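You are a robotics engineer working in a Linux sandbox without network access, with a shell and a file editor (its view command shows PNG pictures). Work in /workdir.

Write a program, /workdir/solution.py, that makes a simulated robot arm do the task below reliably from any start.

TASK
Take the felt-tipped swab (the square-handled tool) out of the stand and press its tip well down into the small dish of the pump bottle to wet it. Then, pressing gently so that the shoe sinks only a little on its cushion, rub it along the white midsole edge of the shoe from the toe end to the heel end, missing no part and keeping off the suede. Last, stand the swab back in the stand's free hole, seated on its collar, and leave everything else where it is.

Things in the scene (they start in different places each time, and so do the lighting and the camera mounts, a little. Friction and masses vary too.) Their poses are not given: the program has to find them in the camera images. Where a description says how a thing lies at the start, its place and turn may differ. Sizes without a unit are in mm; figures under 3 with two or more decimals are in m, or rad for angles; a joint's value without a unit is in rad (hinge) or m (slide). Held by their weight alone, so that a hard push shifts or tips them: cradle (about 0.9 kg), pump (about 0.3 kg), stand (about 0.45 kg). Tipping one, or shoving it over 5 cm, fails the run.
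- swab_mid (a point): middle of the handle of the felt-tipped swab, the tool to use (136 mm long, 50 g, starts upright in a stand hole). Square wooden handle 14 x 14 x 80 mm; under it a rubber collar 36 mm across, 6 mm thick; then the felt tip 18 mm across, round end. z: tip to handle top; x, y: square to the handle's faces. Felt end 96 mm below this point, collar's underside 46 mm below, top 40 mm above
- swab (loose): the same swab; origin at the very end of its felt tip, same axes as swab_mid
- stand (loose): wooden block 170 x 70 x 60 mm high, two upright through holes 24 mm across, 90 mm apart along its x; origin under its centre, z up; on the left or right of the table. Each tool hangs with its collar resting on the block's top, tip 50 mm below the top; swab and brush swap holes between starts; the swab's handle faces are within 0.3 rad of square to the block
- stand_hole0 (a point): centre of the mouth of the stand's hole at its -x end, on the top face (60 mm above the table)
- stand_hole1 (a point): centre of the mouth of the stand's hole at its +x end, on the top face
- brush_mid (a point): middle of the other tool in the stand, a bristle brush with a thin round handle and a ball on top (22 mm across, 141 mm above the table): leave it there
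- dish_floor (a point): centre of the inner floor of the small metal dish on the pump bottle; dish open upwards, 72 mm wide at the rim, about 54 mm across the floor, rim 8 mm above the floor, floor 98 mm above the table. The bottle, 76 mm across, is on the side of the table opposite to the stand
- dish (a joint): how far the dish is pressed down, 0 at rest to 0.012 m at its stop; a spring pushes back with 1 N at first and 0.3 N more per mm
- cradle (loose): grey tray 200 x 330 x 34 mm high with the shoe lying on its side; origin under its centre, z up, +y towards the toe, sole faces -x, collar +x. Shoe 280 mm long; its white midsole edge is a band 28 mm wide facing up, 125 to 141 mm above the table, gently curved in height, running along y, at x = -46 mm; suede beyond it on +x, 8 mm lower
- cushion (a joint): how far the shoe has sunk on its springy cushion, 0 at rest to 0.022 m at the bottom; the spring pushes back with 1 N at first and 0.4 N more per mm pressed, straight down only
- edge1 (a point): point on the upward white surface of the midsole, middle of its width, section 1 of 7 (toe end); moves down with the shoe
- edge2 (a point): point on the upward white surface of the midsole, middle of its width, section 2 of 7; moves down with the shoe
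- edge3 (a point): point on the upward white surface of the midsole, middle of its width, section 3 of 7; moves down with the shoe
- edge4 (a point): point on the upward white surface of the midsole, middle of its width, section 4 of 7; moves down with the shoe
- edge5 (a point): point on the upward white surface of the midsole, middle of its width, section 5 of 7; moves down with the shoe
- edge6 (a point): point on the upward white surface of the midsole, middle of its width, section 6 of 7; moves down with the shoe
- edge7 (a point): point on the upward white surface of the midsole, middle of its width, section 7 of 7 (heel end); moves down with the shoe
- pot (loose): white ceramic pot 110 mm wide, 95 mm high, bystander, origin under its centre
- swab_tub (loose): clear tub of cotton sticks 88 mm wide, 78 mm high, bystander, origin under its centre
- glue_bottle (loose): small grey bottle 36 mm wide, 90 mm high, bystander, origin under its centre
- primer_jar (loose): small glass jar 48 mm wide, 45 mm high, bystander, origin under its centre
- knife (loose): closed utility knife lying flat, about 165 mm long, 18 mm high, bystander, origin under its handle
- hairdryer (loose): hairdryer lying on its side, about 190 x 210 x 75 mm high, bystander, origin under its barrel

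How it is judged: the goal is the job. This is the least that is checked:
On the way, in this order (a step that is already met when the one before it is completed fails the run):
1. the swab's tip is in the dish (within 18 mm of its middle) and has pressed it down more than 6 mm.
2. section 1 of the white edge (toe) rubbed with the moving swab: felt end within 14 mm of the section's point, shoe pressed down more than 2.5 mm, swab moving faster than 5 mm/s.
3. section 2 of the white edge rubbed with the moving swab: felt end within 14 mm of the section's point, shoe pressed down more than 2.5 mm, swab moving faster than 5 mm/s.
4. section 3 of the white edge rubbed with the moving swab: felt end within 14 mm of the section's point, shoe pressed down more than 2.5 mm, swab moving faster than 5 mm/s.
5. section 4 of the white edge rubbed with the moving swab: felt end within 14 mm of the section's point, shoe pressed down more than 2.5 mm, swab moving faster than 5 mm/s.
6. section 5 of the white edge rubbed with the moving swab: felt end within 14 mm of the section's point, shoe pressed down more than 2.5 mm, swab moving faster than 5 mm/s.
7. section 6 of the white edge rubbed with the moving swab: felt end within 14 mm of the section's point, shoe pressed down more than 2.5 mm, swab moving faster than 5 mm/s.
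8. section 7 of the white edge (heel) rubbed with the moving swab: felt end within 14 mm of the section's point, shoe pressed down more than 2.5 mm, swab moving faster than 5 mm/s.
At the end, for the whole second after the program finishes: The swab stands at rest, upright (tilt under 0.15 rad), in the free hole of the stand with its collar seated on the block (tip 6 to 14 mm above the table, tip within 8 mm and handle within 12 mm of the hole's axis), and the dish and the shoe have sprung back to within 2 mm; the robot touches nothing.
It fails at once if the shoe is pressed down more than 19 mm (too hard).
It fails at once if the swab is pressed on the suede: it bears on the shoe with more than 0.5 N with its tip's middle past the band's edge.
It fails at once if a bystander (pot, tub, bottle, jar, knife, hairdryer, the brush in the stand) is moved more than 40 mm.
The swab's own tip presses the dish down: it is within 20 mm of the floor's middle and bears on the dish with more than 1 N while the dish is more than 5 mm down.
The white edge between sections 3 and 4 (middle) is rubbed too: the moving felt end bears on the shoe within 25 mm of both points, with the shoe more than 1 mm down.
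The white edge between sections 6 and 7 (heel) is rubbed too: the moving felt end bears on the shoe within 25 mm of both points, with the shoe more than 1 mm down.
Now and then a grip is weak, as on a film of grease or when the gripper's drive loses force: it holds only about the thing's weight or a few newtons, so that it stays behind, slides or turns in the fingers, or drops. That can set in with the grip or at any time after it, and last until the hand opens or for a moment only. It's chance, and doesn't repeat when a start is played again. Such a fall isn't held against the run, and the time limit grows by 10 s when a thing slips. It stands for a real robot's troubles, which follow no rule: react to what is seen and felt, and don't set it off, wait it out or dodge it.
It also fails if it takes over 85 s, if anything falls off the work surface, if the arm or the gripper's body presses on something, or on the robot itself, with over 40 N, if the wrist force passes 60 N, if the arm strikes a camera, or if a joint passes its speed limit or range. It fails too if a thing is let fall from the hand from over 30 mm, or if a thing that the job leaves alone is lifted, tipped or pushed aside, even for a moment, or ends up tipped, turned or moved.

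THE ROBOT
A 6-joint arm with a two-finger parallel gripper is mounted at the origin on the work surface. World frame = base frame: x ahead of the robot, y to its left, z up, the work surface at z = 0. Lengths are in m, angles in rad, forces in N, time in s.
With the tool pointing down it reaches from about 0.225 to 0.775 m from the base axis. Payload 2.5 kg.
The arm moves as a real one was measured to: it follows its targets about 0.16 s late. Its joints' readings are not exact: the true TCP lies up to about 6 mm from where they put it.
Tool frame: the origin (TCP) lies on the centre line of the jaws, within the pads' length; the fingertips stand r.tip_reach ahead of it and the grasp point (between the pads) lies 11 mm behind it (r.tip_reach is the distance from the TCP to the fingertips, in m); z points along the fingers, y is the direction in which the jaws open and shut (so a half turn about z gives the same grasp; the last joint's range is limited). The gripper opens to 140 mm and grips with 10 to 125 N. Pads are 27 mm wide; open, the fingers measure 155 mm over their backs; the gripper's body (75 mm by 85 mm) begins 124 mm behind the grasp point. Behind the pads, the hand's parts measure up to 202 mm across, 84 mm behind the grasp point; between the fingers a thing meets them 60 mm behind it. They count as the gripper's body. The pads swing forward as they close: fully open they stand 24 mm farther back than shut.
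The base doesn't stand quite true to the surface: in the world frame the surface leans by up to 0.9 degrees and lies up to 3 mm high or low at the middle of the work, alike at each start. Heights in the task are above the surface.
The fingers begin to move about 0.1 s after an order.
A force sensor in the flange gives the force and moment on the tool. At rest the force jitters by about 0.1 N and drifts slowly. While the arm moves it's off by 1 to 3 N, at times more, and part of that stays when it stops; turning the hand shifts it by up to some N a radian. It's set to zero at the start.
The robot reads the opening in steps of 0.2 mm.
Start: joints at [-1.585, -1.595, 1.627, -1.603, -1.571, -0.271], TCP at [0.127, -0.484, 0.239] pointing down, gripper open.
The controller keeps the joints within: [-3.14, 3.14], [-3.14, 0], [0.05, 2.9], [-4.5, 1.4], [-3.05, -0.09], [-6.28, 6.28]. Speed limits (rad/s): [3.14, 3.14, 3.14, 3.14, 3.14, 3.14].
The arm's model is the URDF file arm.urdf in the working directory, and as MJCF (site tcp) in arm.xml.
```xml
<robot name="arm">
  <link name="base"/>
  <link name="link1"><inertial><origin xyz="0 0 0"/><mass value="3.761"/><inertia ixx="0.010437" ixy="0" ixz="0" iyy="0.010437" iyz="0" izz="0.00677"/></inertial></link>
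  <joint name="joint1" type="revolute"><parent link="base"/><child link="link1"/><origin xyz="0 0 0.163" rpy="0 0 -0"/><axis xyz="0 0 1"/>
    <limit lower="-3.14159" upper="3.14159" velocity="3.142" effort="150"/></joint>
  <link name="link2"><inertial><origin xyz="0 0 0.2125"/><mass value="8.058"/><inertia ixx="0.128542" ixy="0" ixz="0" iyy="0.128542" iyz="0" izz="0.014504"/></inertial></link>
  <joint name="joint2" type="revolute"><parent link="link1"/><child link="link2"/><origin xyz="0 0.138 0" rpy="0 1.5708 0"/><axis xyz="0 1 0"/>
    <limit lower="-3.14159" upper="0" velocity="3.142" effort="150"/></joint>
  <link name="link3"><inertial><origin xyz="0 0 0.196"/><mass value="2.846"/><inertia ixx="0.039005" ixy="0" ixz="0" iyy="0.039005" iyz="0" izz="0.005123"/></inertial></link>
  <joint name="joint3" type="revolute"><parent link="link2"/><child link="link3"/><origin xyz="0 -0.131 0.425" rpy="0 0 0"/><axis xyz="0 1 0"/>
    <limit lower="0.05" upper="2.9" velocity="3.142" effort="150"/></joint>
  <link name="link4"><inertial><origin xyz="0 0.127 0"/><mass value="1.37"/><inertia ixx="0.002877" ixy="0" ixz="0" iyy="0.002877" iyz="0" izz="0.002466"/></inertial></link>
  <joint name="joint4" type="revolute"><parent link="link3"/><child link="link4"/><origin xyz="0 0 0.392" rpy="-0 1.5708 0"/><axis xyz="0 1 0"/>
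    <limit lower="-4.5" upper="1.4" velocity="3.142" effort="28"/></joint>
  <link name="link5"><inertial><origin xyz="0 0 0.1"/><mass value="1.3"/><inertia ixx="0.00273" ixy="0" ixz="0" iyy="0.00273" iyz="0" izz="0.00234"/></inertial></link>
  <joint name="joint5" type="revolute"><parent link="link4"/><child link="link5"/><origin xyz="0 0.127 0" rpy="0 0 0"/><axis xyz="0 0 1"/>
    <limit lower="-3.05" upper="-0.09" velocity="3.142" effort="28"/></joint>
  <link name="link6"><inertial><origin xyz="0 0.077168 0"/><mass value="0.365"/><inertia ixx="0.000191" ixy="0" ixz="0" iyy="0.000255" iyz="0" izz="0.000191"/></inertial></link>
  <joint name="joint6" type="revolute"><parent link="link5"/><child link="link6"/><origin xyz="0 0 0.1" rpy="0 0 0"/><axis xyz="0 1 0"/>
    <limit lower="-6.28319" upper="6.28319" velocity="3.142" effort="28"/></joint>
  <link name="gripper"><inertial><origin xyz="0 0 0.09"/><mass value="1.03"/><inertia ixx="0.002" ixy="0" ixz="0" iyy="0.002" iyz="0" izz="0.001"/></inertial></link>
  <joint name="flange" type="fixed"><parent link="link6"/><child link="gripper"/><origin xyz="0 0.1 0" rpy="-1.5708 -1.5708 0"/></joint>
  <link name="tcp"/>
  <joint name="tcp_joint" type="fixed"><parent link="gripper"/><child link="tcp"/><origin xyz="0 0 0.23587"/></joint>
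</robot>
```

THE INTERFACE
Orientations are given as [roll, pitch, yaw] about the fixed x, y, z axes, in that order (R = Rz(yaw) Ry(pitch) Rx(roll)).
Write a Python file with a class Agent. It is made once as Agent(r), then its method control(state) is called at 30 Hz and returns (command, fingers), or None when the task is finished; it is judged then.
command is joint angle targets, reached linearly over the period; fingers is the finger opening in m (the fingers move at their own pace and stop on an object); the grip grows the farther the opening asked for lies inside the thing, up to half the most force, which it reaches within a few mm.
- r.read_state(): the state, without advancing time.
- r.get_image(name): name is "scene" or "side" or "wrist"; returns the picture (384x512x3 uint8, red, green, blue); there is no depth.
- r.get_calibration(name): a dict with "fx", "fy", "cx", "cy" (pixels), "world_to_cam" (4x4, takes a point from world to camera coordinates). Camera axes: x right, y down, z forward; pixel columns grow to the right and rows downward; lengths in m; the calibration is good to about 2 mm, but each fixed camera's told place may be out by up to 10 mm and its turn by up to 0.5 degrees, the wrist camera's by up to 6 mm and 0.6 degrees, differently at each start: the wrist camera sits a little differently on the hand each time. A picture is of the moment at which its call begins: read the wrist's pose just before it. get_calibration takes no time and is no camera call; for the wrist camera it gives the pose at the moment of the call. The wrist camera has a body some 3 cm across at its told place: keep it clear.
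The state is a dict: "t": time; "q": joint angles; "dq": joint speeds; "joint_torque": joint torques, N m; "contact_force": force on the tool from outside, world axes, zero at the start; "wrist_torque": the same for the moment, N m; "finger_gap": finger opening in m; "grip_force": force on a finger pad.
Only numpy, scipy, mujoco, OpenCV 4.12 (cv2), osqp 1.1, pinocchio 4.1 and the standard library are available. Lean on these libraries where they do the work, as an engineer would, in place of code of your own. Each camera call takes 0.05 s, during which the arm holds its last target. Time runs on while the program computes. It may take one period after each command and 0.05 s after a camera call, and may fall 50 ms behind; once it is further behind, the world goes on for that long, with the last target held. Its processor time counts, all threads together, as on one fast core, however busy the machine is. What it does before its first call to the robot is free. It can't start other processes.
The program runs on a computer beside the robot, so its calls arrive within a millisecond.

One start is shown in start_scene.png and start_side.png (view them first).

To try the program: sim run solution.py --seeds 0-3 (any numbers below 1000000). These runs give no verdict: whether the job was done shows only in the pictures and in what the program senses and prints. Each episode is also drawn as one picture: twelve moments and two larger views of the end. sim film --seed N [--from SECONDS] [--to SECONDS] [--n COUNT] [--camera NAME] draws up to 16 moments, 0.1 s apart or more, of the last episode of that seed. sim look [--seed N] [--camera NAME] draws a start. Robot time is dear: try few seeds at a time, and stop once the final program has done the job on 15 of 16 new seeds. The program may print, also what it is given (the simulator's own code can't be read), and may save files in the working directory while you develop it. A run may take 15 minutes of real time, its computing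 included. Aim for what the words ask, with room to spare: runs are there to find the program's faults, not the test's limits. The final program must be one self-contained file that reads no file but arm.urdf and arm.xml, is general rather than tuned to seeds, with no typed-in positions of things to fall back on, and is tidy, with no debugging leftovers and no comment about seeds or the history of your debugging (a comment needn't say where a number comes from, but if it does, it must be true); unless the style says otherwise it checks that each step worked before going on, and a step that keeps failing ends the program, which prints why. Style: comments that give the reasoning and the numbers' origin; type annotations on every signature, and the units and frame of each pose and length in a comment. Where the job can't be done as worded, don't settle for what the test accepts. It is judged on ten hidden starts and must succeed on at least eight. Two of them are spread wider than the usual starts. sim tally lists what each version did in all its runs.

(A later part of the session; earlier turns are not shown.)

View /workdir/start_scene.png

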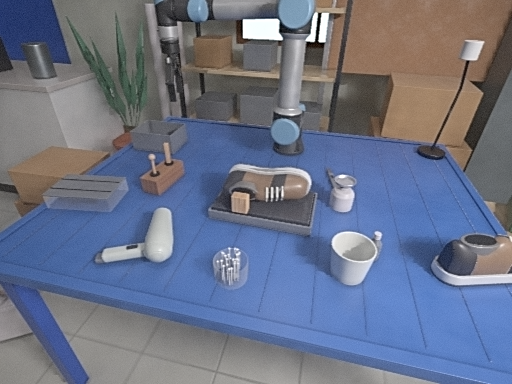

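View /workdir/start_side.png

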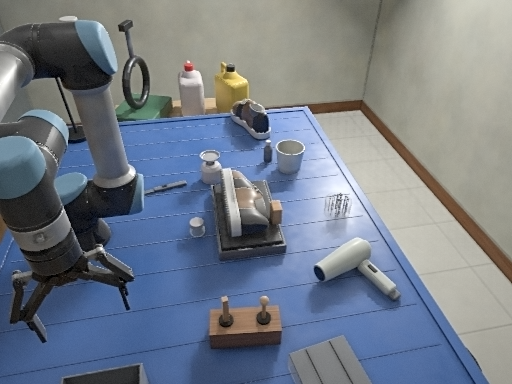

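```bash
cd /workdir; cat > solution.py <<'E'
"""Wet a swab in the pump's dish, rub it along a shoe's midsole and stand it back.

The things are found roughly by template matching in overhead views, then exactly by
fitting their outlines in wrist close-ups. Turning the hand above the stand calibrates
the wrist camera's mount. Heights are found by touch. The wrist camera also watches the
swab between the fingers, so that a slip is noticed and the grip renewed.

Units are m, rad, N and s, and px in pictures. A pose is a 4x4 matrix, in the world frame
unless a comment says otherwise. "World" is as the joint readings put it: each thing is
measured from just above where it is worked on, so the readings' error mostly cancels.
Sizes of things come from the task description unless marked as measured.
"""
from collections import deque
from collections.abc import Callable, Generator, Sequence
from dataclasses import dataclass
from typing import Any

import cv2
import numpy as np
import pinocchio as pin
from scipy.interpolate import PchipInterpolator
from scipy.ndimage import map_coordinates
from scipy.optimize import least_squares

Array = np.ndarray
Steps = Generator[None, None, Any]  # a piece of behaviour; yields once per control period

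cv2.setNumThreads(1)  # processor time is charged for all threads together

DT = 1 / 30  # s, control period
SETTLE = 0.35  # s, about twice the arm's lag of 0.16 s

# Swab frame (m): origin at the felt's end, z up the handle.
SWAB_LENGTH = 0.136
COLLAR_BOTTOM, COLLAR_TOP = 0.050, 0.056
COLLAR_RADIUS, HANDLE_HALF, FELT_RADIUS = 0.018, 0.007, 0.009

# Stand frame (m): origin under the block's centre.
STAND_HALF = (0.085, 0.035)
STAND_TOP = 0.060
HOLE_X = (-0.045, 0.045)
SEATED_TIP = STAND_TOP - COLLAR_BOTTOM
BALL_RADIUS, BALL_HEIGHT = 0.011, 0.130  # the brush's knob and the height of its centre

# Pump frame (m): origin under the dish's middle.
DISH_RADIUS, DISH_RIM, DISH_FLOOR, DISH_TRAVEL = 0.036, 0.106, 0.098, 0.012

# Band frame (m): origin on the table under the white band's middle, +y to the toe, +x to
# the suede. The height along y is the shoe's shape, measured by triangulating wrist views
# and shifted to span the stated 125 to 141 mm.
BAND_HALF_WIDTH, BAND_HALF_LENGTH = 0.014, 0.140
BAND_HEIGHT = PchipInterpolator(
    np.array([-135, -125, -115, -105, -85, -65, -45, -25, -5,
              15, 35, 55, 75, 95, 105, 115, 125, 135]) / 1000,
    np.array([105, 121, 125, 128, 129.3, 128.3, 126, 125.7, 127,
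              130.3, 135.5, 139.7, 141, 139.5, 137.3, 133, 125.7, 105]) / 1000)
RUB_END = 0.121  # m along y; past this the band rolls down steeply round the toe and heel
RUB_SPEED = 0.035  # m/s
CUSHION_PRELOAD, CUSHION_RATE = 1.0, 400.0  # N, N/m
SINK = 0.0075  # m: 5 mm more than counts as rubbing, 11 mm less than too hard
TOE_SINK = 0.0055  # m: lighter while climbing the toe's slope, which pushes the cradle along

CARRY_HEIGHT = 0.175  # m, of the felt's end; the shoe and the brush stand 141 mm high
# m, from the TCP down to a thing in a close-up. The camera's axis crosses the tool's near
# there, and one distance for all things lets one calibration hold for all of them.
LOOK_DISTANCE = 0.130
OPEN, STRADDLE, SHUT = 0.140, 0.028, 0.0  # m; STRADDLE clears the handle but not the collar
MAX_ATTEMPTS = 3


class Failure(Exception):
    """The job can't go on; the message says why."""


class Slipped(Exception):
    """The swab is still held, but has slid or turned in the fingers."""


class Lost(Exception):
    """The fingers have closed on nothing."""


# ---------------------------------------------------------------------------- geometry

def pose(position: Sequence[float] = (0, 0, 0), roll: float = 0.0, pitch: float = 0.0,
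         yaw: float = 0.0) -> Array:
    """Pose from a position (m) and angles (rad) about the fixed x, y, z axes."""
    result = np.eye(4)
    result[:3, :3] = pin.rpy.rpyToMatrix(float(roll), float(pitch), float(yaw))
    result[:3, 3] = position
    return result


def hand_down(position: Sequence[float], yaw: float) -> Array:
    """TCP pose (world, m) pointing down, with the camera's side facing along yaw (rad)."""
    return pose(position, roll=np.pi, yaw=yaw)


def transform(frame: Array, points: Array | Sequence[float]) -> Array:
    """Points (..., 3; m) given in `frame`, expressed in that frame's parent."""
    return np.asarray(points) @ frame[:3, :3].T + frame[:3, 3]


def yaw_of(frame: Array) -> float:
    """Heading (rad) of a pose's x axis."""
    return float(np.arctan2(frame[1, 0], frame[0, 0]))


def segment(start: Sequence[float], end: Sequence[float], count: int) -> tuple[Array, Array]:
    """Points (m) spread along a line, and their unit tangents."""
    step = np.subtract(end, start)
    points = np.asarray(start) + step * (np.arange(count)[:, None] + 0.5) / count
    return points, np.tile(step / np.linalg.norm(step), (count, 1))


def arc(centre: Sequence[float], radius: float, angles: Array) -> tuple[Array, Array]:
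    """Points (m) on a level circle, and their anticlockwise unit tangents."""
    cos, sin, zero = np.cos(angles), np.sin(angles), np.zeros(len(angles))
    return np.asarray(centre) + radius * np.c_[cos, sin, zero], np.c_[-sin, cos, zero]


def ramp(value: Array, zero_at: float, one_at: float) -> Array:
    """Soft threshold."""
    return np.clip((value - zero_at) / (one_at - zero_at), 0, 1)


# ---------------------------------------------------------------------------- pictures

class View:
    """One picture with the camera's told pose."""

    def __init__(self, image: Array, calibration: dict[str, Any], on_wrist: bool) -> None:
        self.on_wrist = on_wrist
        self.focal = np.array([calibration["fx"], calibration["fy"]])  # px
        self.centre = np.array([calibration["cx"], calibration["cy"]])  # px
        self.world_to_cam = np.array(calibration["world_to_cam"])
        self.eye = np.linalg.inv(self.world_to_cam)[:3, 3]  # world, m
        self.rgb = cv2.GaussianBlur(image.astype(np.float32), (0, 0), 0.7)
        self.channels: dict[str, Array] = {}

    def project(self, points: Array, mount: Array = np.eye(4)) -> Array:
        """Pixels of world points (m). `mount` takes the told camera frame to the true one."""
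        seen = transform(mount @ self.world_to_cam, points)
        return seen[..., :2] / seen[..., 2:] * self.focal + self.centre

    def channel(self, name: str) -> Array:
        """A grey-level channel, or (is_...) a colour class from 0 to 1."""
        if name not in self.channels:
            red, green, blue = np.moveaxis(self.rgb, 2, 0)
            get = self.channel
            # Measured in wrist views: hue is about -0.3 on the table (-0.13 in its glare),
            # 0.1 to 0.2 on suede and wood, and near 0 on white, grey and black things.
            self.channels[name] = {
                "red": lambda: red.copy(),
                "dark": lambda: -red,
                "light": lambda: (red + green + blue) / 3,
                "warm": lambda: red - blue,
                "white": lambda: np.minimum(np.minimum(red, green), blue),
                "hue": lambda: (red - blue) / (red + blue + 10),
                "is_blue": lambda: ramp(get("hue"), -0.06, -0.15),
                "is_warm": lambda: ramp(get("hue"), 0.03, 0.09),
                "is_white": lambda: (ramp(get("white"), 110, 160)
                                     * (1 - get("is_blue")) * (1 - get("is_warm"))),
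                "is_dark": lambda: ramp(get("light"), 115, 75) * (1 - get("is_blue")),
            }[name]()
        return self.channels[name]

    def sample(self, name: str, pixels: Array) -> Array:
        """A channel's values at pixels (..., 2)."""
        return map_coordinates(self.channel(name), [pixels[..., 1], pixels[..., 0]],
                               order=1, mode="nearest")

    def normals(self, points: Array, tangents: Array, mount: Array) -> tuple[Array, Array]:
        """Pixels of an outline (world, m), and its normals, outward if it runs anticlockwise."""
        pixels = self.project(points, mount)
        along = self.project(points + 1e-3 * tangents, mount) - pixels
        normals = np.stack([-along[..., 1], along[..., 0]], -1)
        return pixels, normals / np.linalg.norm(normals, axis=-1, keepdims=True)


# ---------------------------------------------------------------------------- rough search

CELL = 0.004  # m
# The table within the arm's reach, ahead of the base (world, m).
GRID_X, GRID_Y = np.meshgrid(np.arange(0.16, 0.84, CELL), np.arange(-0.60, 0.60, CELL),
                             indexing="ij")
# Where the open fingers hide the wrist picture (px, measured, with room for the mount's play).
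FINGER_OUTLINES = [
    np.array([(0, 265), (75, 220), (120, 220), (120, 300), (75, 355), (95, 384), (0, 384)]),
    np.array([(360, 220), (410, 220), (512, 295), (512, 384), (360, 384), (385, 345), (360, 300)])]

# A template's layer: colour class, height (m), weight, and region of the thing's x, y (m).
Layer = tuple[str, float, float, Callable[[Array, Array], Array]]


def inside(x: Array, y: Array, half_x: float, half_y: float) -> Array:
    """Whether points (m) lie in a centred rectangle."""
    return (abs(x) < half_x) & (abs(y) < half_y)


STAND_TEMPLATE: list[Layer] = [  # a wooden top with two black collars, blue all round
    ("is_warm", STAND_TOP, 0.5, lambda x, y: inside(x, y, *STAND_HALF)),
    ("is_blue", STAND_TOP, 0.35,
     lambda x, y: inside(x, y, 0.11, 0.06) & ~inside(x, y, 0.088, 0.038)),
    ("is_dark", STAND_TOP + 0.006, 0.15,
     lambda x, y: np.hypot(abs(x) - HOLE_X[1], y) < COLLAR_RADIUS)]
PUMP_TEMPLATE: list[Layer] = [  # a disc of the dish's size on a white body
    ("is_blue", DISH_RIM, -0.5, lambda x, y: np.hypot(x, y) < DISH_RADIUS),
    ("is_blue", DISH_RIM, 0.5, lambda x, y: abs(np.hypot(x, y) - 0.048) < 0.008),
    ("is_white", 0.04, 0.5, lambda x, y: np.hypot(x, y) < 0.034)]
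BAND_TEMPLATE: list[Layer] = [  # a white strip with suede on its +x side, which tells the toe
    ("is_white", 0.133, 0.7, lambda x, y: inside(x, y, BAND_HALF_WIDTH, 0.135)),
    ("is_white", 0.133, -0.7,
     lambda x, y: inside(x, y, 0.03, 0.16) & ~inside(x, y, 0.018, 0.145)),
    ("is_warm", 0.125, 0.3, lambda x, y: inside(x - 0.04, y, 0.02, 0.12))]


def plan_view(views: list[View], name: str, height: float, mount: Array = np.eye(4)) -> Array:
    """A channel averaged over the views on the grid, raised to `height` (m)."""
    points = np.stack([GRID_X, GRID_Y, np.full_like(GRID_X, height)], -1)
    total, weights = 0.0, 1e-3
    for view in views:
        # The fixed cameras are far and oblique, so they count less.
        trust = np.full(view.rgb.shape[:2], 1.0 if view.on_wrist else 0.3, np.float32)
        if view.on_wrist:
            cv2.fillPoly(trust, FINGER_OUTLINES, 0)
        pixels = view.project(points, mount if view.on_wrist else np.eye(4)).astype(np.float32)
        weight = cv2.remap(trust, pixels, None, cv2.INTER_LINEAR)
        total = total + weight * cv2.remap(view.channel(name), pixels, None, cv2.INTER_LINEAR)
        weights = weights + weight
    return total / weights


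def match(views: list[View], template: list[Layer], yaws: Array) -> list[Array]:
    """The best few poses (world, on the table) of a template, best first."""
    maps = [plan_view(views, name, height) for name, height, _, _ in template]
    span = np.arange(-42, 43) * CELL  # covers the largest template
    dx, dy = np.meshgrid(span, span, indexing="ij")
    best, best_yaw = np.full(GRID_X.shape, -np.inf), np.zeros(GRID_X.shape)
    for yaw in yaws:
        x, y = np.cos(yaw) * dx + np.sin(yaw) * dy, np.cos(yaw) * dy - np.sin(yaw) * dx
        score = 0.0
        for layer_map, (_, _, weight, region) in zip(maps, template):
            kernel = region(x, y).astype(np.float32)
            score = score + weight * cv2.filter2D(layer_map, -1, kernel / kernel.sum(),
                                                  borderType=cv2.BORDER_CONSTANT)
        best_yaw[score > best] = yaw
        best = np.maximum(best, score)
    found = []
    for _ in range(MAX_ATTEMPTS):
        cell = np.unravel_index(best.argmax(), best.shape)
        found.append(pose((GRID_X[cell], GRID_Y[cell], 0), yaw=best_yaw[cell]))
        best[np.hypot(GRID_X - GRID_X[cell], GRID_Y - GRID_Y[cell]) < 0.06] = -np.inf
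    return found


# ---------------------------------------------------------------------------- outline fits

# Points (thing's frame, m), anticlockwise tangents, and the channel that is higher inside.
Outline = tuple[Array, Array, str]


def stand_outline(eye: Array) -> list[Outline]:
    """The block's top edges that show against the table, and both collars; eye in m."""
    corners = np.array([(1, -1), (1, 1), (-1, 1), (-1, -1)]) * STAND_HALF
    outline = []
    for start, end in zip(corners, np.roll(corners, -1, 0)):
        side = end - start
        if np.dot((side[1], -side[0]), eye[:2] - start) < 0:  # the wall below is hidden
            count = int(np.linalg.norm(side) / 0.006)
            outline.append((*segment((*start, STAND_TOP), (*end, STAND_TOP), count), "warm"))
    around = np.linspace(-2, 2, 26)  # rad from the eye's side; the handle hides the rest
    for x in HOLE_X:
        points, tangents = arc((x, 0, STAND_TOP), COLLAR_RADIUS,
                               np.arctan2(eye[1], eye[0] - x) + around)
        points[abs(around) > np.pi / 2, 2] += COLLAR_TOP - COLLAR_BOTTOM
        outline.append((points, tangents, "dark"))
    return outline


def dish_outline(eye: Array) -> list[Outline]:
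    """The rim's far half; the near half hardly shows against the white bottle. Eye in m."""
    angles = np.arctan2(-eye[1], -eye[0]) + np.linspace(-1.75, 1.75, 50)
    return [(*arc((0, 0, DISH_RIM), DISH_RADIUS, angles), "red")]


def band_outline(eye: Array) -> list[Outline]:
    """The band's long edges and ends, which look alike from any eye (m) above it."""
    y = np.linspace(-0.12, 0.12, 49)
    middle = np.c_[0 * y, y, BAND_HEIGHT(y)]
    tangents = np.c_[0 * y, 0 * y + 1, BAND_HEIGHT(y, 1)]
    # The 8 mm step down to the suede looks white when lit and dark when not: take its middle.
    # The ends show where the band has rolled down to about 110 mm (measured).
    toe, heel = (BAND_HALF_LENGTH, 0.110), (-BAND_HALF_LENGTH, 0.110)
    return [(middle + (BAND_HALF_WIDTH, 0, -0.004), tangents, "white"),
            (middle - (BAND_HALF_WIDTH, 0, 0), -tangents, "white"),
            (*segment((0.012, *toe), (-0.012, *toe), 10), "white"),
            (*segment((-0.012, *heel), (0.012, *heel), 10), "white")]


def nearest_edges(view: View, name: str, pixels: Array, normals: Array,
                  reach: float) -> tuple[Array, Array]:
    """The steepest fall of a channel within `reach` px along each normal, and if it's clear."""
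    offsets = np.arange(-reach - 1, reach + 1.01, 0.25)
    values = view.sample(name, pixels[:, None] + normals[:, None] * offsets[:, None])
    fall = values[:, :-8] - values[:, 8:]  # over 2 px
    peak = fall.max(1)
    near_peak = abs(np.arange(fall.shape[1]) - fall.argmax(1)[:, None]) <= 6
    weights = np.maximum(fall - 0.7 * peak[:, None], 0) * near_peak
    shift = weights @ offsets[4:-4] / (weights.sum(1) + 1e-9)
    return pixels + normals * shift[:, None], peak > 12  # grey levels, above the noise


@dataclass
class Fit:
    """The result of fitting an outline."""
    pose: Array  # of the thing, world
    mount: Array  # told wrist camera frame to the true one
    support: float  # share of the outline that has an edge within 1.5 px

    @property
    def good(self) -> bool:
        """Whether most of the outline was found."""
        return self.support > 0.6


# How far a guess may be out: x, y, z (m), roll, pitch, yaw (rad).
LEVEL_PLAY = np.array([0.02, 0.02, 0.004, 0.003, 0.003, 0.2])
STAND_PLAY = np.array([0.02, 0.02, 0.004, 0.01, 0.01, 0.2])  # several views show its lean too
MOUNT_PLAY = np.array([0.0035] * 3 + [0.006] * 3)  # the stated 6 mm and 0.6 degrees, per axis


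def fit_outline(views: list[View], outline: Callable[[Array], list[Outline]], guess: Array,
                mount: Array, play: Array = LEVEL_PLAY, calibrate: bool = False) -> Fit:
    """Pull a thing's pose (world), and the mount if `calibrate`, onto the pictures' edges."""
    scales = np.r_[play, MOUNT_PLAY] if calibrate else play

    def unpack(unknowns: Array) -> tuple[Array, Array]:
        """The thing's pose and the mount; the unknowns are in units of their play."""
        change = unknowns * scales
        return (guess @ pose(change[:3], *change[3:6]),
                pose(change[6:9], *change[9:]) @ mount if calibrate else mount)

    def misses(unknowns: Array) -> Array:
        """Distances (px) from the outline to the edges found."""
        thing, camera = unpack(unknowns)
        return np.concatenate([
            ((view.project(transform(thing, points), camera) - edges) * normals).sum(1)
            for view, points, edges, normals in pairs])

    def residuals(unknowns: Array, softness: float) -> Array:
        """A Cauchy loss on the edges, so wrong ones fade, and a plain one on the guess."""
        miss = misses(unknowns) / softness
        return np.r_[np.sign(miss) * softness * np.sqrt(np.log1p(miss ** 2)), unknowns]

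    solution = np.zeros(len(scales))
    for reach in (20, 10, 4, 2):  # px; the rough search is good to some 15 mm, or 18 px
        thing, camera = unpack(solution)
        pairs, sought = [], 0
        for view in views:
            for points, tangents, name in outline(transform(np.linalg.inv(thing), view.eye)):
                pixels, normals = view.normals(transform(thing, points),
                                               tangents @ thing[:3, :3].T, camera)
                edges, clear = nearest_edges(view, name, pixels, normals, reach)
                pairs.append((view, points[clear], edges[clear], normals[clear]))
                sought += len(points)
        solution = least_squares(residuals, solution, args=(max(0.5, reach / 4),), method="lm",
                                 x_scale=1.0, xtol=1e-3, ftol=1e-3).x
    return Fit(*unpack(solution), float((abs(misses(solution)) < 1.5).sum() / sought))


def edge_contrast(view: View, mount: Array, frame: Array, points: Array,
                  tangents: Array) -> float:
    """Mean contrast across lines given in `frame` (m); the root keeps a few from ruling."""
    pixels, normals = view.normals(transform(frame, points), tangents @ frame[:3, :3].T, mount)
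    steps = [view.sample(name, pixels + 1.2 * normals) - view.sample(name, pixels - 1.2 * normals)
             for name in ("light", "warm")]
    return float(np.sqrt(np.hypot(*steps)).mean())


def handle_edges(eye: Array) -> tuple[Array, Array]:
    """The handle's edges that show from an eye above it (swab frame, m)."""
    corners = HANDLE_HALF * np.array([(1, -1), (1, 1), (-1, 1), (-1, -1)])
    ends = np.roll(corners, -1, 0)
    facing = ((corners + ends) * (eye[:2] - corners)).sum(1) > 0
    lines = []
    for i, (start, end) in enumerate(zip(corners, ends)):
        lines.append(segment((*start, SWAB_LENGTH), (*end, SWAB_LENGTH), 6))
        if facing[i]:
            lines.append(segment((*start, COLLAR_TOP), (*end, COLLAR_TOP), 6))
        if facing[i] != facing[i - 1]:
            lines.append(segment((*start, COLLAR_TOP), (*start, SWAB_LENGTH), 10))
    return np.vstack([line[0] for line in lines]), np.vstack([line[1] for line in lines])


def swab_in_hole(views: list[View], stand: Fit, hole: int) -> tuple[Array, float]:
    """A swab's likeliest pose (world) in a hole, and by how much it beats the brush's ball."""
    def contrast(swab: Array) -> float:
        """How well the handle's edges show at this pose."""
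        return np.mean([edge_contrast(view, stand.mount, swab, *handle_edges(
            transform(np.linalg.inv(swab), view.eye))) for view in views])

    options = [stand.pose @ pose((HOLE_X[hole], 0, SEATED_TIP), yaw=turn)
               for turn in np.arange(-np.pi / 4, np.pi / 4, 0.04)]
    scores = [contrast(option) for option in options]
    ball = arc((HOLE_X[hole], 0, BALL_HEIGHT), BALL_RADIUS, np.linspace(0, 2 * np.pi, 24))
    rival = np.mean([edge_contrast(view, stand.mount, stand.pose, *ball) for view in views])
    return options[int(np.argmax(scores))], float(max(scores) - rival)


def measure_slip(view: View, mount: Array, tcp: Array, grasp: Array) -> tuple[float, float]:
    """How far the swab has slid out (m) and turned (rad) between the pads.

    `tcp` is the hand's pose (world), `grasp` the swab's pose in the tool frame as gripped.
    The flat pads leave just these two freedoms. Every pair is scored on the strip of the
    swab that shows between the fingers: collar, then handle, then background.
    """
    slide, turn = np.meshgrid(np.arange(-0.004, 0.072, 0.001), np.arange(-0.6, 0.601, 0.015))

    def pixels(x: float, z: float, rows: float = 0.0) -> Array:
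        """Where a point of the swab's middle plane (m) shows, moved down by `rows` px."""
        up = z - slide - SLIP_PIVOT
        points = np.stack([x * np.cos(turn) + up * np.sin(turn), 0 * turn,
                           SLIP_PIVOT + up * np.cos(turn) - x * np.sin(turn)], -1)
        return view.project(transform(tcp @ grasp, points), mount) + (0, rows)

    def rise(name: str, x: float, z: float) -> Array:
        """The change of a channel down the picture, across a point of the swab (m)."""
        return view.sample(name, pixels(x, z, 2)) - view.sample(name, pixels(x, z, -2))

    wood = np.mean([view.sample("is_warm", pixels(HANDLE_HALF, z))
                    for z in np.linspace(COLLAR_TOP + 0.01, SWAB_LENGTH, 4)], 0)
    top = np.hypot(rise("light", -HANDLE_HALF, SWAB_LENGTH),
                   rise("warm", -HANDLE_HALF, SWAB_LENGTH))
    score = (np.sqrt(ramp(rise("red", HANDLE_HALF, COLLAR_TOP), 0, 120))
             + np.sqrt(ramp(rise("dark", COLLAR_RADIUS, COLLAR_BOTTOM), 0, 120))
             + np.sqrt(ramp(top, 0, 120)) + wood
             + view.sample("is_warm", pixels(0, SWAB_LENGTH))
             - 0.5 * view.sample("is_warm", pixels(-HANDLE_HALF, SWAB_LENGTH, 6))
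             - view.sample("is_warm", pixels(0.0125, COLLAR_TOP))
             - 4 * abs(slide) - 0.5 * abs(turn))  # in doubt, the swab has not moved
    best = np.unravel_index(score.argmax(), score.shape)
    return float(slide[best]), float(turn[best])


SLIP_PIVOT = COLLAR_TOP + 0.025  # m up the swab: about the middle of the pads' contact


# ---------------------------------------------------------------------------- the arm

class Arm:
    """Kinematics of the arm."""

    def __init__(self) -> None:
        self.model = pin.buildModelFromUrdf("arm.urdf")
        self.data = self.model.createData()
        self.tcp = self.model.getFrameId("tcp")

    def forward(self, joints: Array) -> Array:
        """TCP pose (world) at joint angles (rad)."""
        pin.framesForwardKinematics(self.model, self.data, joints)
        return self.data.oMf[self.tcp].homogeneous

    def inverse(self, target: Array, joints: Array) -> Array:
        """Joint angles (rad) near `joints` for a TCP pose (world), clear of the limits."""
        for _ in range(12):
            error = pin.log6(pin.SE3(np.linalg.inv(self.forward(joints)) @ target)).vector
            if abs(error).max() < 1e-6:
                margin = np.minimum(joints - self.model.lowerPositionLimit,
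                                    self.model.upperPositionLimit - joints)
                if margin.min() > 0.05:
                    return joints
                break
            jacobian = pin.computeFrameJacobian(self.model, self.data, joints, self.tcp)
            joints = joints + np.linalg.lstsq(jacobian, error, rcond=1e-4)[0]
        raise Failure(f"the hand can't reach {np.round(target[:3, 3], 3)}")

    def line(self, joints: Array, target: Array, speed: float) -> list[Array]:
        """Joint targets, one per period, for a straight minimum-jerk move to a TCP pose.

        `speed` (m/s) is the peak. The whole move is solved first, so an impossible one
        never starts.
        """
        start = self.forward(joints)
        shift = target[:3, 3] - start[:3, 3]
        turn = pin.log3(target[:3, :3] @ start[:3, :3].T)
        knots = np.linspace(0, 1, 25)
        path = [joints]
        for share in knots[1:]:
            between = pose(start[:3, 3] + share * shift)
            between[:3, :3] = pin.exp3(share * turn) @ start[:3, :3]
            path.append(self.inverse(between, path[-1]))
        # Minimum jerk peaks at 1.875 d/T in speed and 5.77 d/T^2 in acceleration. Joints are
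        # kept to 2.5 of their 3.14 rad/s, and the hand to 3 m/s^2 per m/s of `speed`.
        distance = np.linalg.norm(shift)
        sweep = abs(np.diff(path, axis=0)).max() / knots[1]
        duration = max(1.875 * distance / speed, np.sqrt(5.77 * distance / (3 * speed)),
                       1.875 * sweep / 2.5, np.sqrt(5.77 * sweep / 10), 2 * DT)
        time = np.linspace(0, 1, int(np.ceil(duration / DT)) + 1)[1:]
        return list(PchipInterpolator(knots, path)(time ** 3 * (10 - 15 * time + 6 * time ** 2)))


# ---------------------------------------------------------------------------- the job

class Agent:
    """Runs the job as a generator that sets `joints` and `fingers` once per period."""

    def __init__(self, r: Any) -> None:
        self.arm = Arm()
        self.robot = r
        self.state = r.read_state()
        self.joints = np.array(self.state["q"])  # rad, target
        self.fingers = OPEN  # m, target
        self.lifts: deque[float] = deque(maxlen=30)  # N, the latest upward force readings
        self.mount = np.eye(4)  # told wrist camera frame to the true one
        self.stand = self.pump = self.band = np.eye(4)  # poses, world; set by the survey
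        self.hole = 0  # index of the swab's hole
        self.seat = np.eye(4)  # the swab's pose (world) when it hangs in its hole
        # The swab's pose in the tool frame: as gripped, with the fingertips 1 mm above the
        # collar, and as last seen (None while it isn't held).
        self.grasp = pose((0, 0, r.tip_reach + 0.001 + COLLAR_TOP), roll=np.pi)
        self.held: Array | None = None
        self.steps = self.run()

    def control(self, state: dict[str, Any]) -> tuple[Array, float] | None:
        """Joint targets (rad) and finger opening (m) for the next period; None at the end."""
        self.state = state
        self.lifts.append(state["contact_force"][2])
        try:
            next(self.steps)
        except StopIteration:
            return None
        except Failure as failure:
            print(f"Stopped at {state['t']:.1f} s: {failure}")
            return None
        return self.joints, self.fingers

    def report(self, text: str) -> None:
        """Print a line with the time."""
        print(f"{self.state['t']:5.1f} s: {text}")

    # ------------------------------------------------------------------ moving and sensing

    def tick(self) -> Steps:
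        """Let one period pass, watching that the swab is still between the fingers."""
        yield
        if self.held is not None and self.state["finger_gap"] < HANDLE_HALF:
            self.held = None
            raise Lost

    def wait(self, duration: float) -> Steps:
        """Hold still for `duration` s."""
        for _ in range(round(duration / DT)):
            yield from self.tick()

    def move(self, target: Array, speed: float = 0.6) -> Steps:
        """Move the TCP straight to a pose (world) with a peak `speed` in m/s."""
        for self.joints in self.arm.line(self.joints, target, speed):
            yield from self.tick()

    def aim(self, target: Array) -> Steps:
        """Command a TCP pose (world), close to the last one, for one period."""
        self.joints = self.arm.inverse(target, self.joints)
        yield from self.tick()

    def commanded(self) -> Array:
        """The TCP pose (world) last asked for."""
        return self.arm.forward(self.joints)

    def measured(self) -> Array:
        """The TCP pose (world) by the joints' readings."""
        return self.arm.forward(np.array(self.state["q"]))

    def holding_at(self, tip: Sequence[float], yaw: float) -> Array:
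        """TCP pose that holds the swab upright, turned by yaw (rad), its end at `tip` (m)."""
        return pose(tip, yaw=yaw) @ np.linalg.inv(self.held)

    def tip(self) -> Array:
        """Where the felt's end is (world, m)."""
        return (self.measured() @ self.held)[:3, 3]

    def rise(self) -> Steps:
        """Lift the swab straight up to the carrying height, unless it's there."""
        climb = CARRY_HEIGHT - (self.commanded() @ self.held)[2, 3]
        if climb > 0.002:
            yield from self.move(pose((0, 0, climb)) @ self.commanded(), 0.35)

    def carry(self, tip: Sequence[float], yaw: float) -> Steps:
        """Take the swab over everything and down, upright, to `tip` (world, m) at yaw (rad)."""
        yield from self.rise()
        yield from self.move(self.holding_at((*tip[:2], CARRY_HEIGHT), yaw), 0.55)
        self.check_grip()
        yield from self.move(self.holding_at(tip, yaw), 0.3)

    def resting_force(self) -> Steps:
        """Come to rest and return the upward force (N). Its zero wanders, so differences count."""
        yield from self.wait(SETTLE)
        return float(np.mean(list(self.lifts)[-4:]))

    def descend(self, depth: float, speed: float, limit: float) -> Steps:
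        """Go down by up to `depth` (m) at `speed` (m/s); return whether force stopped it.

        The upward force has to pass `limit` (N) twice running, since it is noisy in motion.
        The target then falls back to where the lagging arm is, so that it pushes no further.
        """
        start = self.commanded()
        for travel in np.linspace(0, depth, int(np.ceil(depth / speed / DT)) + 1)[1:]:
            yield from self.aim(pose((0, 0, -travel)) @ start)
            if min(self.lifts[-1], self.lifts[-2]) > limit:
                yield from self.aim(pose((0, 0, self.measured()[2, 3] - start[2, 3])) @ start)
                return True
        return False

    def snap(self, camera: str = "wrist") -> View:
        """Take a picture."""
        calibration = self.robot.get_calibration(camera)
        return View(self.robot.get_image(camera), calibration, camera == "wrist")

    def look_from(self, target: Array) -> Steps:
        """Move the TCP to a pose (world), settle and return the wrist camera's view."""
        yield from self.move(target, 0.8)
        yield from self.wait(SETTLE)
        return self.snap()

    def look_at(self, thing: Array, height: float, turn: float = 0.0) -> Steps:
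        """Return a close-up of a thing's (world pose) top at `height` (m), turned by `turn`."""
        position = (*thing[:2, 3], height + LOOK_DISTANCE)
        return (yield from self.look_from(hand_down(position, yaw_of(thing) + turn)))

    def observe_swab(self) -> bool:
        """Update the swab's pose in the hand from a picture; return whether it has slipped."""
        tcp = self.arm.forward(np.array(self.robot.read_state()["q"]))
        slide, turn = measure_slip(self.snap(), self.mount, tcp, self.grasp)
        # Below these, calibration error and a real slip can't be told apart, and the
        # force-guarded moves absorb either.
        slipped = slide > 0.007 or abs(turn) > 0.06
        self.held = self.grasp
        if slipped:
            self.report(f"the swab has slid {slide * 1000:.0f} mm and turned {turn:.2f} rad")
            self.held = (self.grasp @ pose((0, 0, SLIP_PIVOT), pitch=turn)
                         @ pose((0, 0, -SLIP_PIVOT - slide)))
        return slipped

    def check_grip(self) -> None:
        """Raise Slipped if the swab has moved in the fingers."""
        if self.observe_swab():
            raise Slipped

    # ------------------------------------------------------------------ finding the things

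    def confirm(self, name: str, guesses: list[Array], height: float,
                outline: Callable[[Array], list[Outline]], turn: float = 0.0) -> Steps:
        """Look at the guesses (world poses) until an outline fits; return that view and pose."""
        for guess in guesses:
            view = yield from self.look_at(guess, height, turn)
            fit = fit_outline([view], outline, guess, self.mount)
            if fit.good:
                return view, fit.pose
            self.report(f"no {name} at {np.round(guess[:2, 3], 2)} (support {fit.support:.2f})")
        raise Failure(f"the {name} was not found")

    def survey(self) -> Steps:
        """Find the pump, the band, the stand and the swab, and calibrate the wrist camera."""
        views = [self.snap("scene"), self.snap("side")]
        for y in (-0.28, 0.0, 0.28):  # m; from this height three views cover the work area
            views.append((yield from self.look_from(hand_down((0.48, y, 0.38), 0))))
        stands = match(views, STAND_TEMPLATE, np.arange(-np.pi / 2, np.pi / 2, 0.1))
        bands = match(views, BAND_TEMPLATE, np.arange(-np.pi, np.pi, 0.1))
        pumps = match(views, PUMP_TEMPLATE, np.zeros(1))
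        pumps.sort(key=lambda pump: pump[1, 3] * stands[0][1, 3] > 0)  # the far side first

        pump_view, pump = yield from self.confirm("pump", pumps, DISH_RIM, dish_outline)
        band_view, band = yield from self.confirm("shoe", bands, 0.135, band_outline)
        # Turning the hand swings the mount's error round the tool's axis while the stand
        # stays put, so three turns tell the two apart.
        view, stand = yield from self.confirm("stand", stands, STAND_TOP + 0.01,
                                              stand_outline, turn=-2.6)
        stand = pose(stand[:3, 3], yaw=yaw_of(stand))
        views = [view]
        for turn in (-1.3, 0.0):
            views.append((yield from self.look_at(stand, STAND_TOP + 0.01, turn)))
        fit = fit_outline(views, stand_outline, stand, self.mount, STAND_PLAY, calibrate=True)
        pump_fit = fit_outline([pump_view], dish_outline, pump, fit.mount)
        band_fit = fit_outline([band_view], band_outline, band, fit.mount)
        if not (fit.good and pump_fit.good and band_fit.good):
            raise Failure("the close-ups don't agree on the wrist camera's mount")
        self.mount, self.stand, self.pump, self.band = (
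            fit.mount, fit.pose, pump_fit.pose, band_fit.pose)

        seats, leads = zip(*(swab_in_hole(views, fit, hole) for hole in (0, 1)))
        self.hole = int(np.argmax(leads))
        if leads[self.hole] < 0:
            raise Failure("neither tool in the stand has a square handle")
        self.seat = seats[self.hole]
        self.report(f"found everything; the swab is in hole {self.hole}")

    def swab_is_seated(self) -> Steps:
        """Look from above whether the swab hangs in its hole, and refresh the stand's pose."""
        self.fingers = OPEN / 3  # out of the camera's way, and still clear of the brush
        above = (*self.seat[:2, 3], STAND_TOP + 0.01 + LOOK_DISTANCE)
        hand = self.commanded()
        if hand[2, 3] < above[2]:
            yield from self.move(pose((0, 0, above[2] - hand[2, 3])) @ hand, 0.4)
        view = yield from self.look_from(hand_down(above, yaw_of(self.seat)))
        fit = fit_outline([view], stand_outline, self.stand, self.mount)
        seat, lead = swab_in_hole([view], fit, self.hole)
        if fit.good and lead > 0.5:
            self.seat = seat
        return fit.good and lead > 0.5

    # ------------------------------------------------------------------ the steps of the job

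    def take_swab(self) -> Steps:
        """Grip the handle right above the collar and draw the swab out of the stand.

        Held so, the collar bears on the fingertips when the felt is pressed, and the swab
        has the handle's whole length to slide before it could fall.
        """
        self.fingers = STRADDLE
        grip = hand_down(transform(self.seat, (0, 0, self.grasp[2, 3])), yaw_of(self.seat))
        yield from self.move(pose((0, 0, 0.11)) @ grip)
        while self.state["finger_gap"] > STRADDLE + 0.004:
            yield from self.tick()
        yield from self.move(pose((0, 0, 0.008)) @ grip, 0.35)
        zero = yield from self.resting_force()
        if not (yield from self.descend(0.018, 0.009, zero + 2.5)):
            raise Failure("the fingertips did not meet the swab's collar")
        grip = pose((0, 0, 0.001)) @ self.commanded()
        self.seat[2, 3] = (grip @ self.grasp)[2, 3]
        self.fingers = SHUT
        yield from self.aim(grip)
        yield from self.wait(0.5)
        self.held = self.grasp
        # See that the swab comes along while its tip is still in the hole.
        yield from self.move(pose((0, 0, 0.03)) @ grip, 0.15)
        yield from self.wait(0.15)
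        self.check_grip()
        yield from self.rise()
        self.check_grip()

    def wet_swab(self) -> Steps:
        """Press the dish down to its stop; return whether its spring was felt."""
        clearance = 0.012  # m; one close-up gives the height to some 5 mm
        floor = transform(self.pump, (0, 0, DISH_FLOOR))
        yield from self.carry(floor + (0, 0, clearance), yaw_of(self.band))
        zero = yield from self.resting_force()
        # The spring gives 4.6 N at most, so 6 N is the stop.
        stopped = yield from self.descend(2 * clearance + DISH_TRAVEL, 0.013, zero + 6)
        # 2 mm back from the stop the spring still gives 4 N; anything rigid would give none.
        yield from self.move(pose((0, 0, 0.002)) @ self.commanded(), 0.1)
        force = (yield from self.resting_force()) - zero
        self.report(f"the dish pushes back with {force:.1f} N")
        yield from self.rise()
        return stopped and force > 2.5

    def rub_band(self) -> Steps:
        """Rub from toe to heel; return whether the shoe was pressed down all the way."""
        def surface(y: float) -> Array:
            """The felt's end (world, m) when its round tip rests on the band at y (m)."""
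            reach = np.linspace(-0.8, 0.8, 17) * FELT_RADIUS
            height = np.max(BAND_HEIGHT(y + reach) + np.sqrt(FELT_RADIUS ** 2 - reach ** 2))
            return transform(self.band, (0, y, height - FELT_RADIUS))

        def sink_at(force: float) -> float:
            """How far (m) a force reading (N) says the shoe has sunk."""
            return (force - zero - CUSHION_PRELOAD) / CUSHION_RATE

        # The jaws lie along the band, so the pads' faces take the drag, not their friction.
        yaw, clearance = yaw_of(self.band), 0.010
        yield from self.carry(surface(RUB_END) + (0, 0, clearance), yaw)
        zero = yield from self.resting_force()
        press = CUSHION_PRELOAD + CUSHION_RATE * TOE_SINK
        if not (yield from self.descend(2 * clearance + TOE_SINK, 0.014, zero + press)):
            yield from self.rise()
            return False
        # m; how much higher the band lies than the camera said.
        touched = sink_at((yield from self.resting_force())) + self.tip()[2] - surface(RUB_END)[2]

        # The known shape sets the height. The force, noisy in motion, only trims it slowly
        # and by 4 mm at most, so that a false reading can't lift the felt off or crush the shoe.
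        trim, felt = 0.0, []
        for count, y in enumerate(np.arange(RUB_END, -RUB_END, -RUB_SPEED * DT)):
            wanted = np.interp(y, (RUB_END - 0.025, RUB_END), (SINK, TOE_SINK))
            felt.append(sink_at(np.median(list(self.lifts)[-5:])))
            trim = np.clip(trim + 0.8 * DT * (felt[-1] - wanted), -0.004, 0.004)
            yield from self.aim(self.holding_at(surface(y) + (0, 0, touched + trim - wanted), yaw))
            if count % 15 == 14:
                self.check_grip()
        yield from self.wait(0.15)  # the arm catches up
        stretches = [part.mean() for part in np.array_split(np.array(felt), 14)]
        self.report(f"the shoe sank {min(stretches) * 1000:.1f} to {max(stretches) * 1000:.1f} mm")
        yield from self.rise()
        return min(stretches) > 0.003

    def return_swab(self) -> Steps:
        """Lower the swab into its hole until the collar seats, and let go."""
        axis, yaw = self.seat[:2, 3], yaw_of(self.seat)
        mouth = self.seat[2, 3] + COLLAR_BOTTOM  # m, height of the block's top
        in_hole = self.tip()[2] < mouth and np.linalg.norm(self.tip()[:2] - axis) < 0.02
        for _ in range(MAX_ATTEMPTS):
            if not in_hole:
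                yield from self.rise()
                yield from self.move(self.holding_at((*axis, CARRY_HEIGHT), yaw), 0.55)
                self.observe_swab()
                yield from self.move(self.holding_at((*axis, mouth + 0.008), yaw), 0.3)
            zero = yield from self.resting_force()
            # Slowly past the mouth, briskly down the hole, slowly again onto the collar.
            for height, speed in ((mouth - 0.010, 0.02), (self.seat[2, 3] + 0.005, 0.045),
                                  (self.seat[2, 3] - 0.002, 0.010)):
                depth = (self.commanded() @ self.held)[2, 3] - height
                if depth > 0 and (yield from self.descend(depth, speed, zero + 4)):
                    break
            yield from self.wait(0.15)
            if self.tip()[2] < mouth - 0.025:  # far enough in to slide home by itself
                self.held = None
                self.fingers = STRADDLE
                yield from self.wait(0.4)
                return
            self.report("the swab missed the hole")
            in_hole = False
        raise Failure("the swab would not go into its hole")

    def run(self) -> Steps:
        """The whole job. After a slip the swab goes back to the stand for a fresh grip."""
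        yield from self.survey()
        todo = [("wet the swab", self.wet_swab), ("rub the band", self.rub_band)]
        for _ in range(MAX_ATTEMPTS + 1):
            try:
                try:
                    if todo:
                        yield from self.take_swab()
                    while todo:
                        name, step = todo[0]
                        if not ((yield from step()) or (yield from step())):
                            raise Failure(f"could not {name}")
                        todo.pop(0)
                except Slipped:
                    self.report("taking the swab back for a fresh grip")
                yield from self.return_swab()
            except Lost:
                self.report("the swab has left the fingers")
            if not (yield from self.swab_is_seated()):
                raise Failure("the swab is not in its hole")
            if not todo:
                self.report("done")
                return
        raise Failure("the swab keeps slipping")
E
cat > devtail.py <<'E'

import pickle as _pk
_A=Agent; _ms=measure_slip; _fo=fit_outline; _sh=swab_in_hole
DBG=[]
def measure_slip(*a):
    r=_ms(*a);DBG.append(('slip',round(r[0]*1000),round(r[1],2)));return r
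def fit_outline(*a,**k):
    r=_fo(*a,**k);DBG.append(('fit',round(r.support,2)));return r
def swab_in_hole(*a):
    r=_sh(*a);DBG.append(('lead',round(r[1],2),round(yaw_of(r[0]),2)));return r
class Agent(_A):
    def __init__(s,r):
        s.shots=[];s.log=[];s.key=r.get_calibration('scene')['world_to_cam'][2][3]*1000
        super().__init__(r)
    def snap(s,camera='wrist'):
        st=s.robot.read_state();c=s.robot.get_calibration(camera);im=s.robot.get_image(camera)
        s.shots.append(dict(name=camera,im=im,cal=c,st=st,T=s.arm.forward(np.array(st['q'])),held=s.held,mount=s.mount))
        return View(im,c,camera=='wrist')
    def control(s,st):
        s.log.append((st,s.joints.copy(),s.fingers))
        try: o=super().control(st)
        except Exception:
            import traceback;traceback.print_exc();o=None
        if o is None:
            s.snap('scene');s.snap('side')
            print(' '.join(str(d[1:]) if d[0]=='slip' else str(d) for d in DBG).replace(', ',',').replace("'",''))
            print('key',f'{s.key:.2f}','stand',s.stand[:3,3].round(3),'pump',s.pump[:3,3].round(3),'band',s.band[:3,3].round(3),round(yaw_of(s.band),2))
            _pk.dump((s.shots,s.log,dict(stand=s.stand,pump=s.pump,band=s.band,seat=s.seat,mount=s.mount,grasp=s.grasp,hole=s.hole)),open(f'd/r_{s.key:.2f}.pkl','wb'))
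        return o
E
cat > t.py <<'E'
import pickle,glob,time,numpy as np
from solution import *
for f in sorted(glob.glob('d/cu_*')):
    S,L=pickle.load(open(f,'rb'));V=[View(s['im'],s['cal'],s['name']=='wrist') for s in S];t=time.time()
    st=match(V[:5],STAND_TEMPLATE,np.arange(-np.pi/2,np.pi/2,.1));ba=match(V[:5],BAND_TEMPLATE,np.arange(-np.pi,np.pi,.1));pu=match(V[:5],PUMP_TEMPLATE,[0]);t1=time.time()
    f1=fit_outline(V[8:9],stand_outline,st[0],np.eye(4))
    F=fit_outline(V[8:],stand_outline,st[0],np.eye(4),STAND_PLAY,True);P=fit_outline(V[5:6],dish_outline,pu[0],F.mount);B=fit_outline(V[6:7],band_outline,ba[0],F.mount);t2=time.time()
    print([(x.pose[:3,3].round(4),round(x.support,2)) for x in (f1,F,P,B)],[round(swab_in_hole(V[8:],F,h)[1],2) for h in (0,1)],[round(swab_in_hole(V[10:],F,h)[1],2) for h in (0,1)],np.round([t1-t,t2-t1,time.time()-t2],2))
g=pose((0,0,.065),roll=np.pi)
for f in sorted(glob.glob('d/ct_*')):
    S,L=pickle.load(open(f,'rb'));m=S[0]['fit'][1];M=pose(m[:3],*m[3:]);t=time.time()
    print([np.round(measure_slip(View(s['im'],s['cal'],True),M,s['T'],g),3).tolist() for s in S if s['tag']=='hand' and s['name']=='wrist'][1:8],(time.time()-t)/9)
E
python t.py
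```

```text
[(array([0.5606, 0.2187, 0.0012]), 0.99), (array([0.5556, 0.2157, 0.0009]), 0.97), (array([ 0.5316, -0.398 , -0.0007]), 1.0), (array([ 0.4541, -0.0808, -0.0103]), 1.0)] [-2.43, 2.42] [-2.52, 4.25] [0.96 0.12 0.08]
[(array([ 0.356 , -0.3248, -0.0024]), 0.98), (array([ 0.3571, -0.3199, -0.0012]), 0.98), (array([ 3.604e-01,  3.505e-01, -3.000e-04]), 1.0), (array([ 0.5405,  0.0368, -0.0102]), 0.99)] [-1.54, 2.23] [-1.53, 2.82] [0.84 0.12 0.08]
[(array([4.327e-01, 3.923e-01, 2.000e-04]), 0.85), (array([ 0.4321,  0.3895, -0.    ]), 0.9), (array([ 0.4491, -0.2483, -0.0005]), 1.0), (array([ 0.4449,  0.0803, -0.0088]), 1.0)] [1.73, -0.99] [2.52, -1.51] [0.85 0.13 0.08]
[(array([ 0.3549,  0.3769, -0.0036]), 0.89), (array([ 0.3552,  0.3735, -0.0022]), 0.93), (array([ 3.769e-01, -2.591e-01, -3.000e-04]), 1.0), (array([ 0.5123,  0.0867, -0.009 ]), 1.0)] [2.23, -1.2] [2.39, -1.47] [0.85 0.13 0.09]
[(array([ 0.404 ,  0.4172, -0.0063]), 0.91), (array([ 0.4029,  0.4189, -0.0037]), 0.9), (array([ 3.781e-01, -2.267e-01, -2.000e-04]), 1.0), (array([ 0.6259, -0.0462, -0.0088]), 1.0)] [2.17, -1.18] [2.21, -1.96] [0.81 0.12 0.08]
[[0.011, 0.0], [0.001, 0.0], [0.002, 0.0], [0.001, 0.0], [0.002, 0.0], [0.001, 0.0], [-0.003, -0.06]] 0.014505439334445529
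[[0.009, 0.0], [-0.002, 0.0], [-0.002, 0.0], [-0.002, 0.0], [-0.002, 0.0], [-0.002, 0.0], [-0.002, 0.0]] 0.014196395874023438
```

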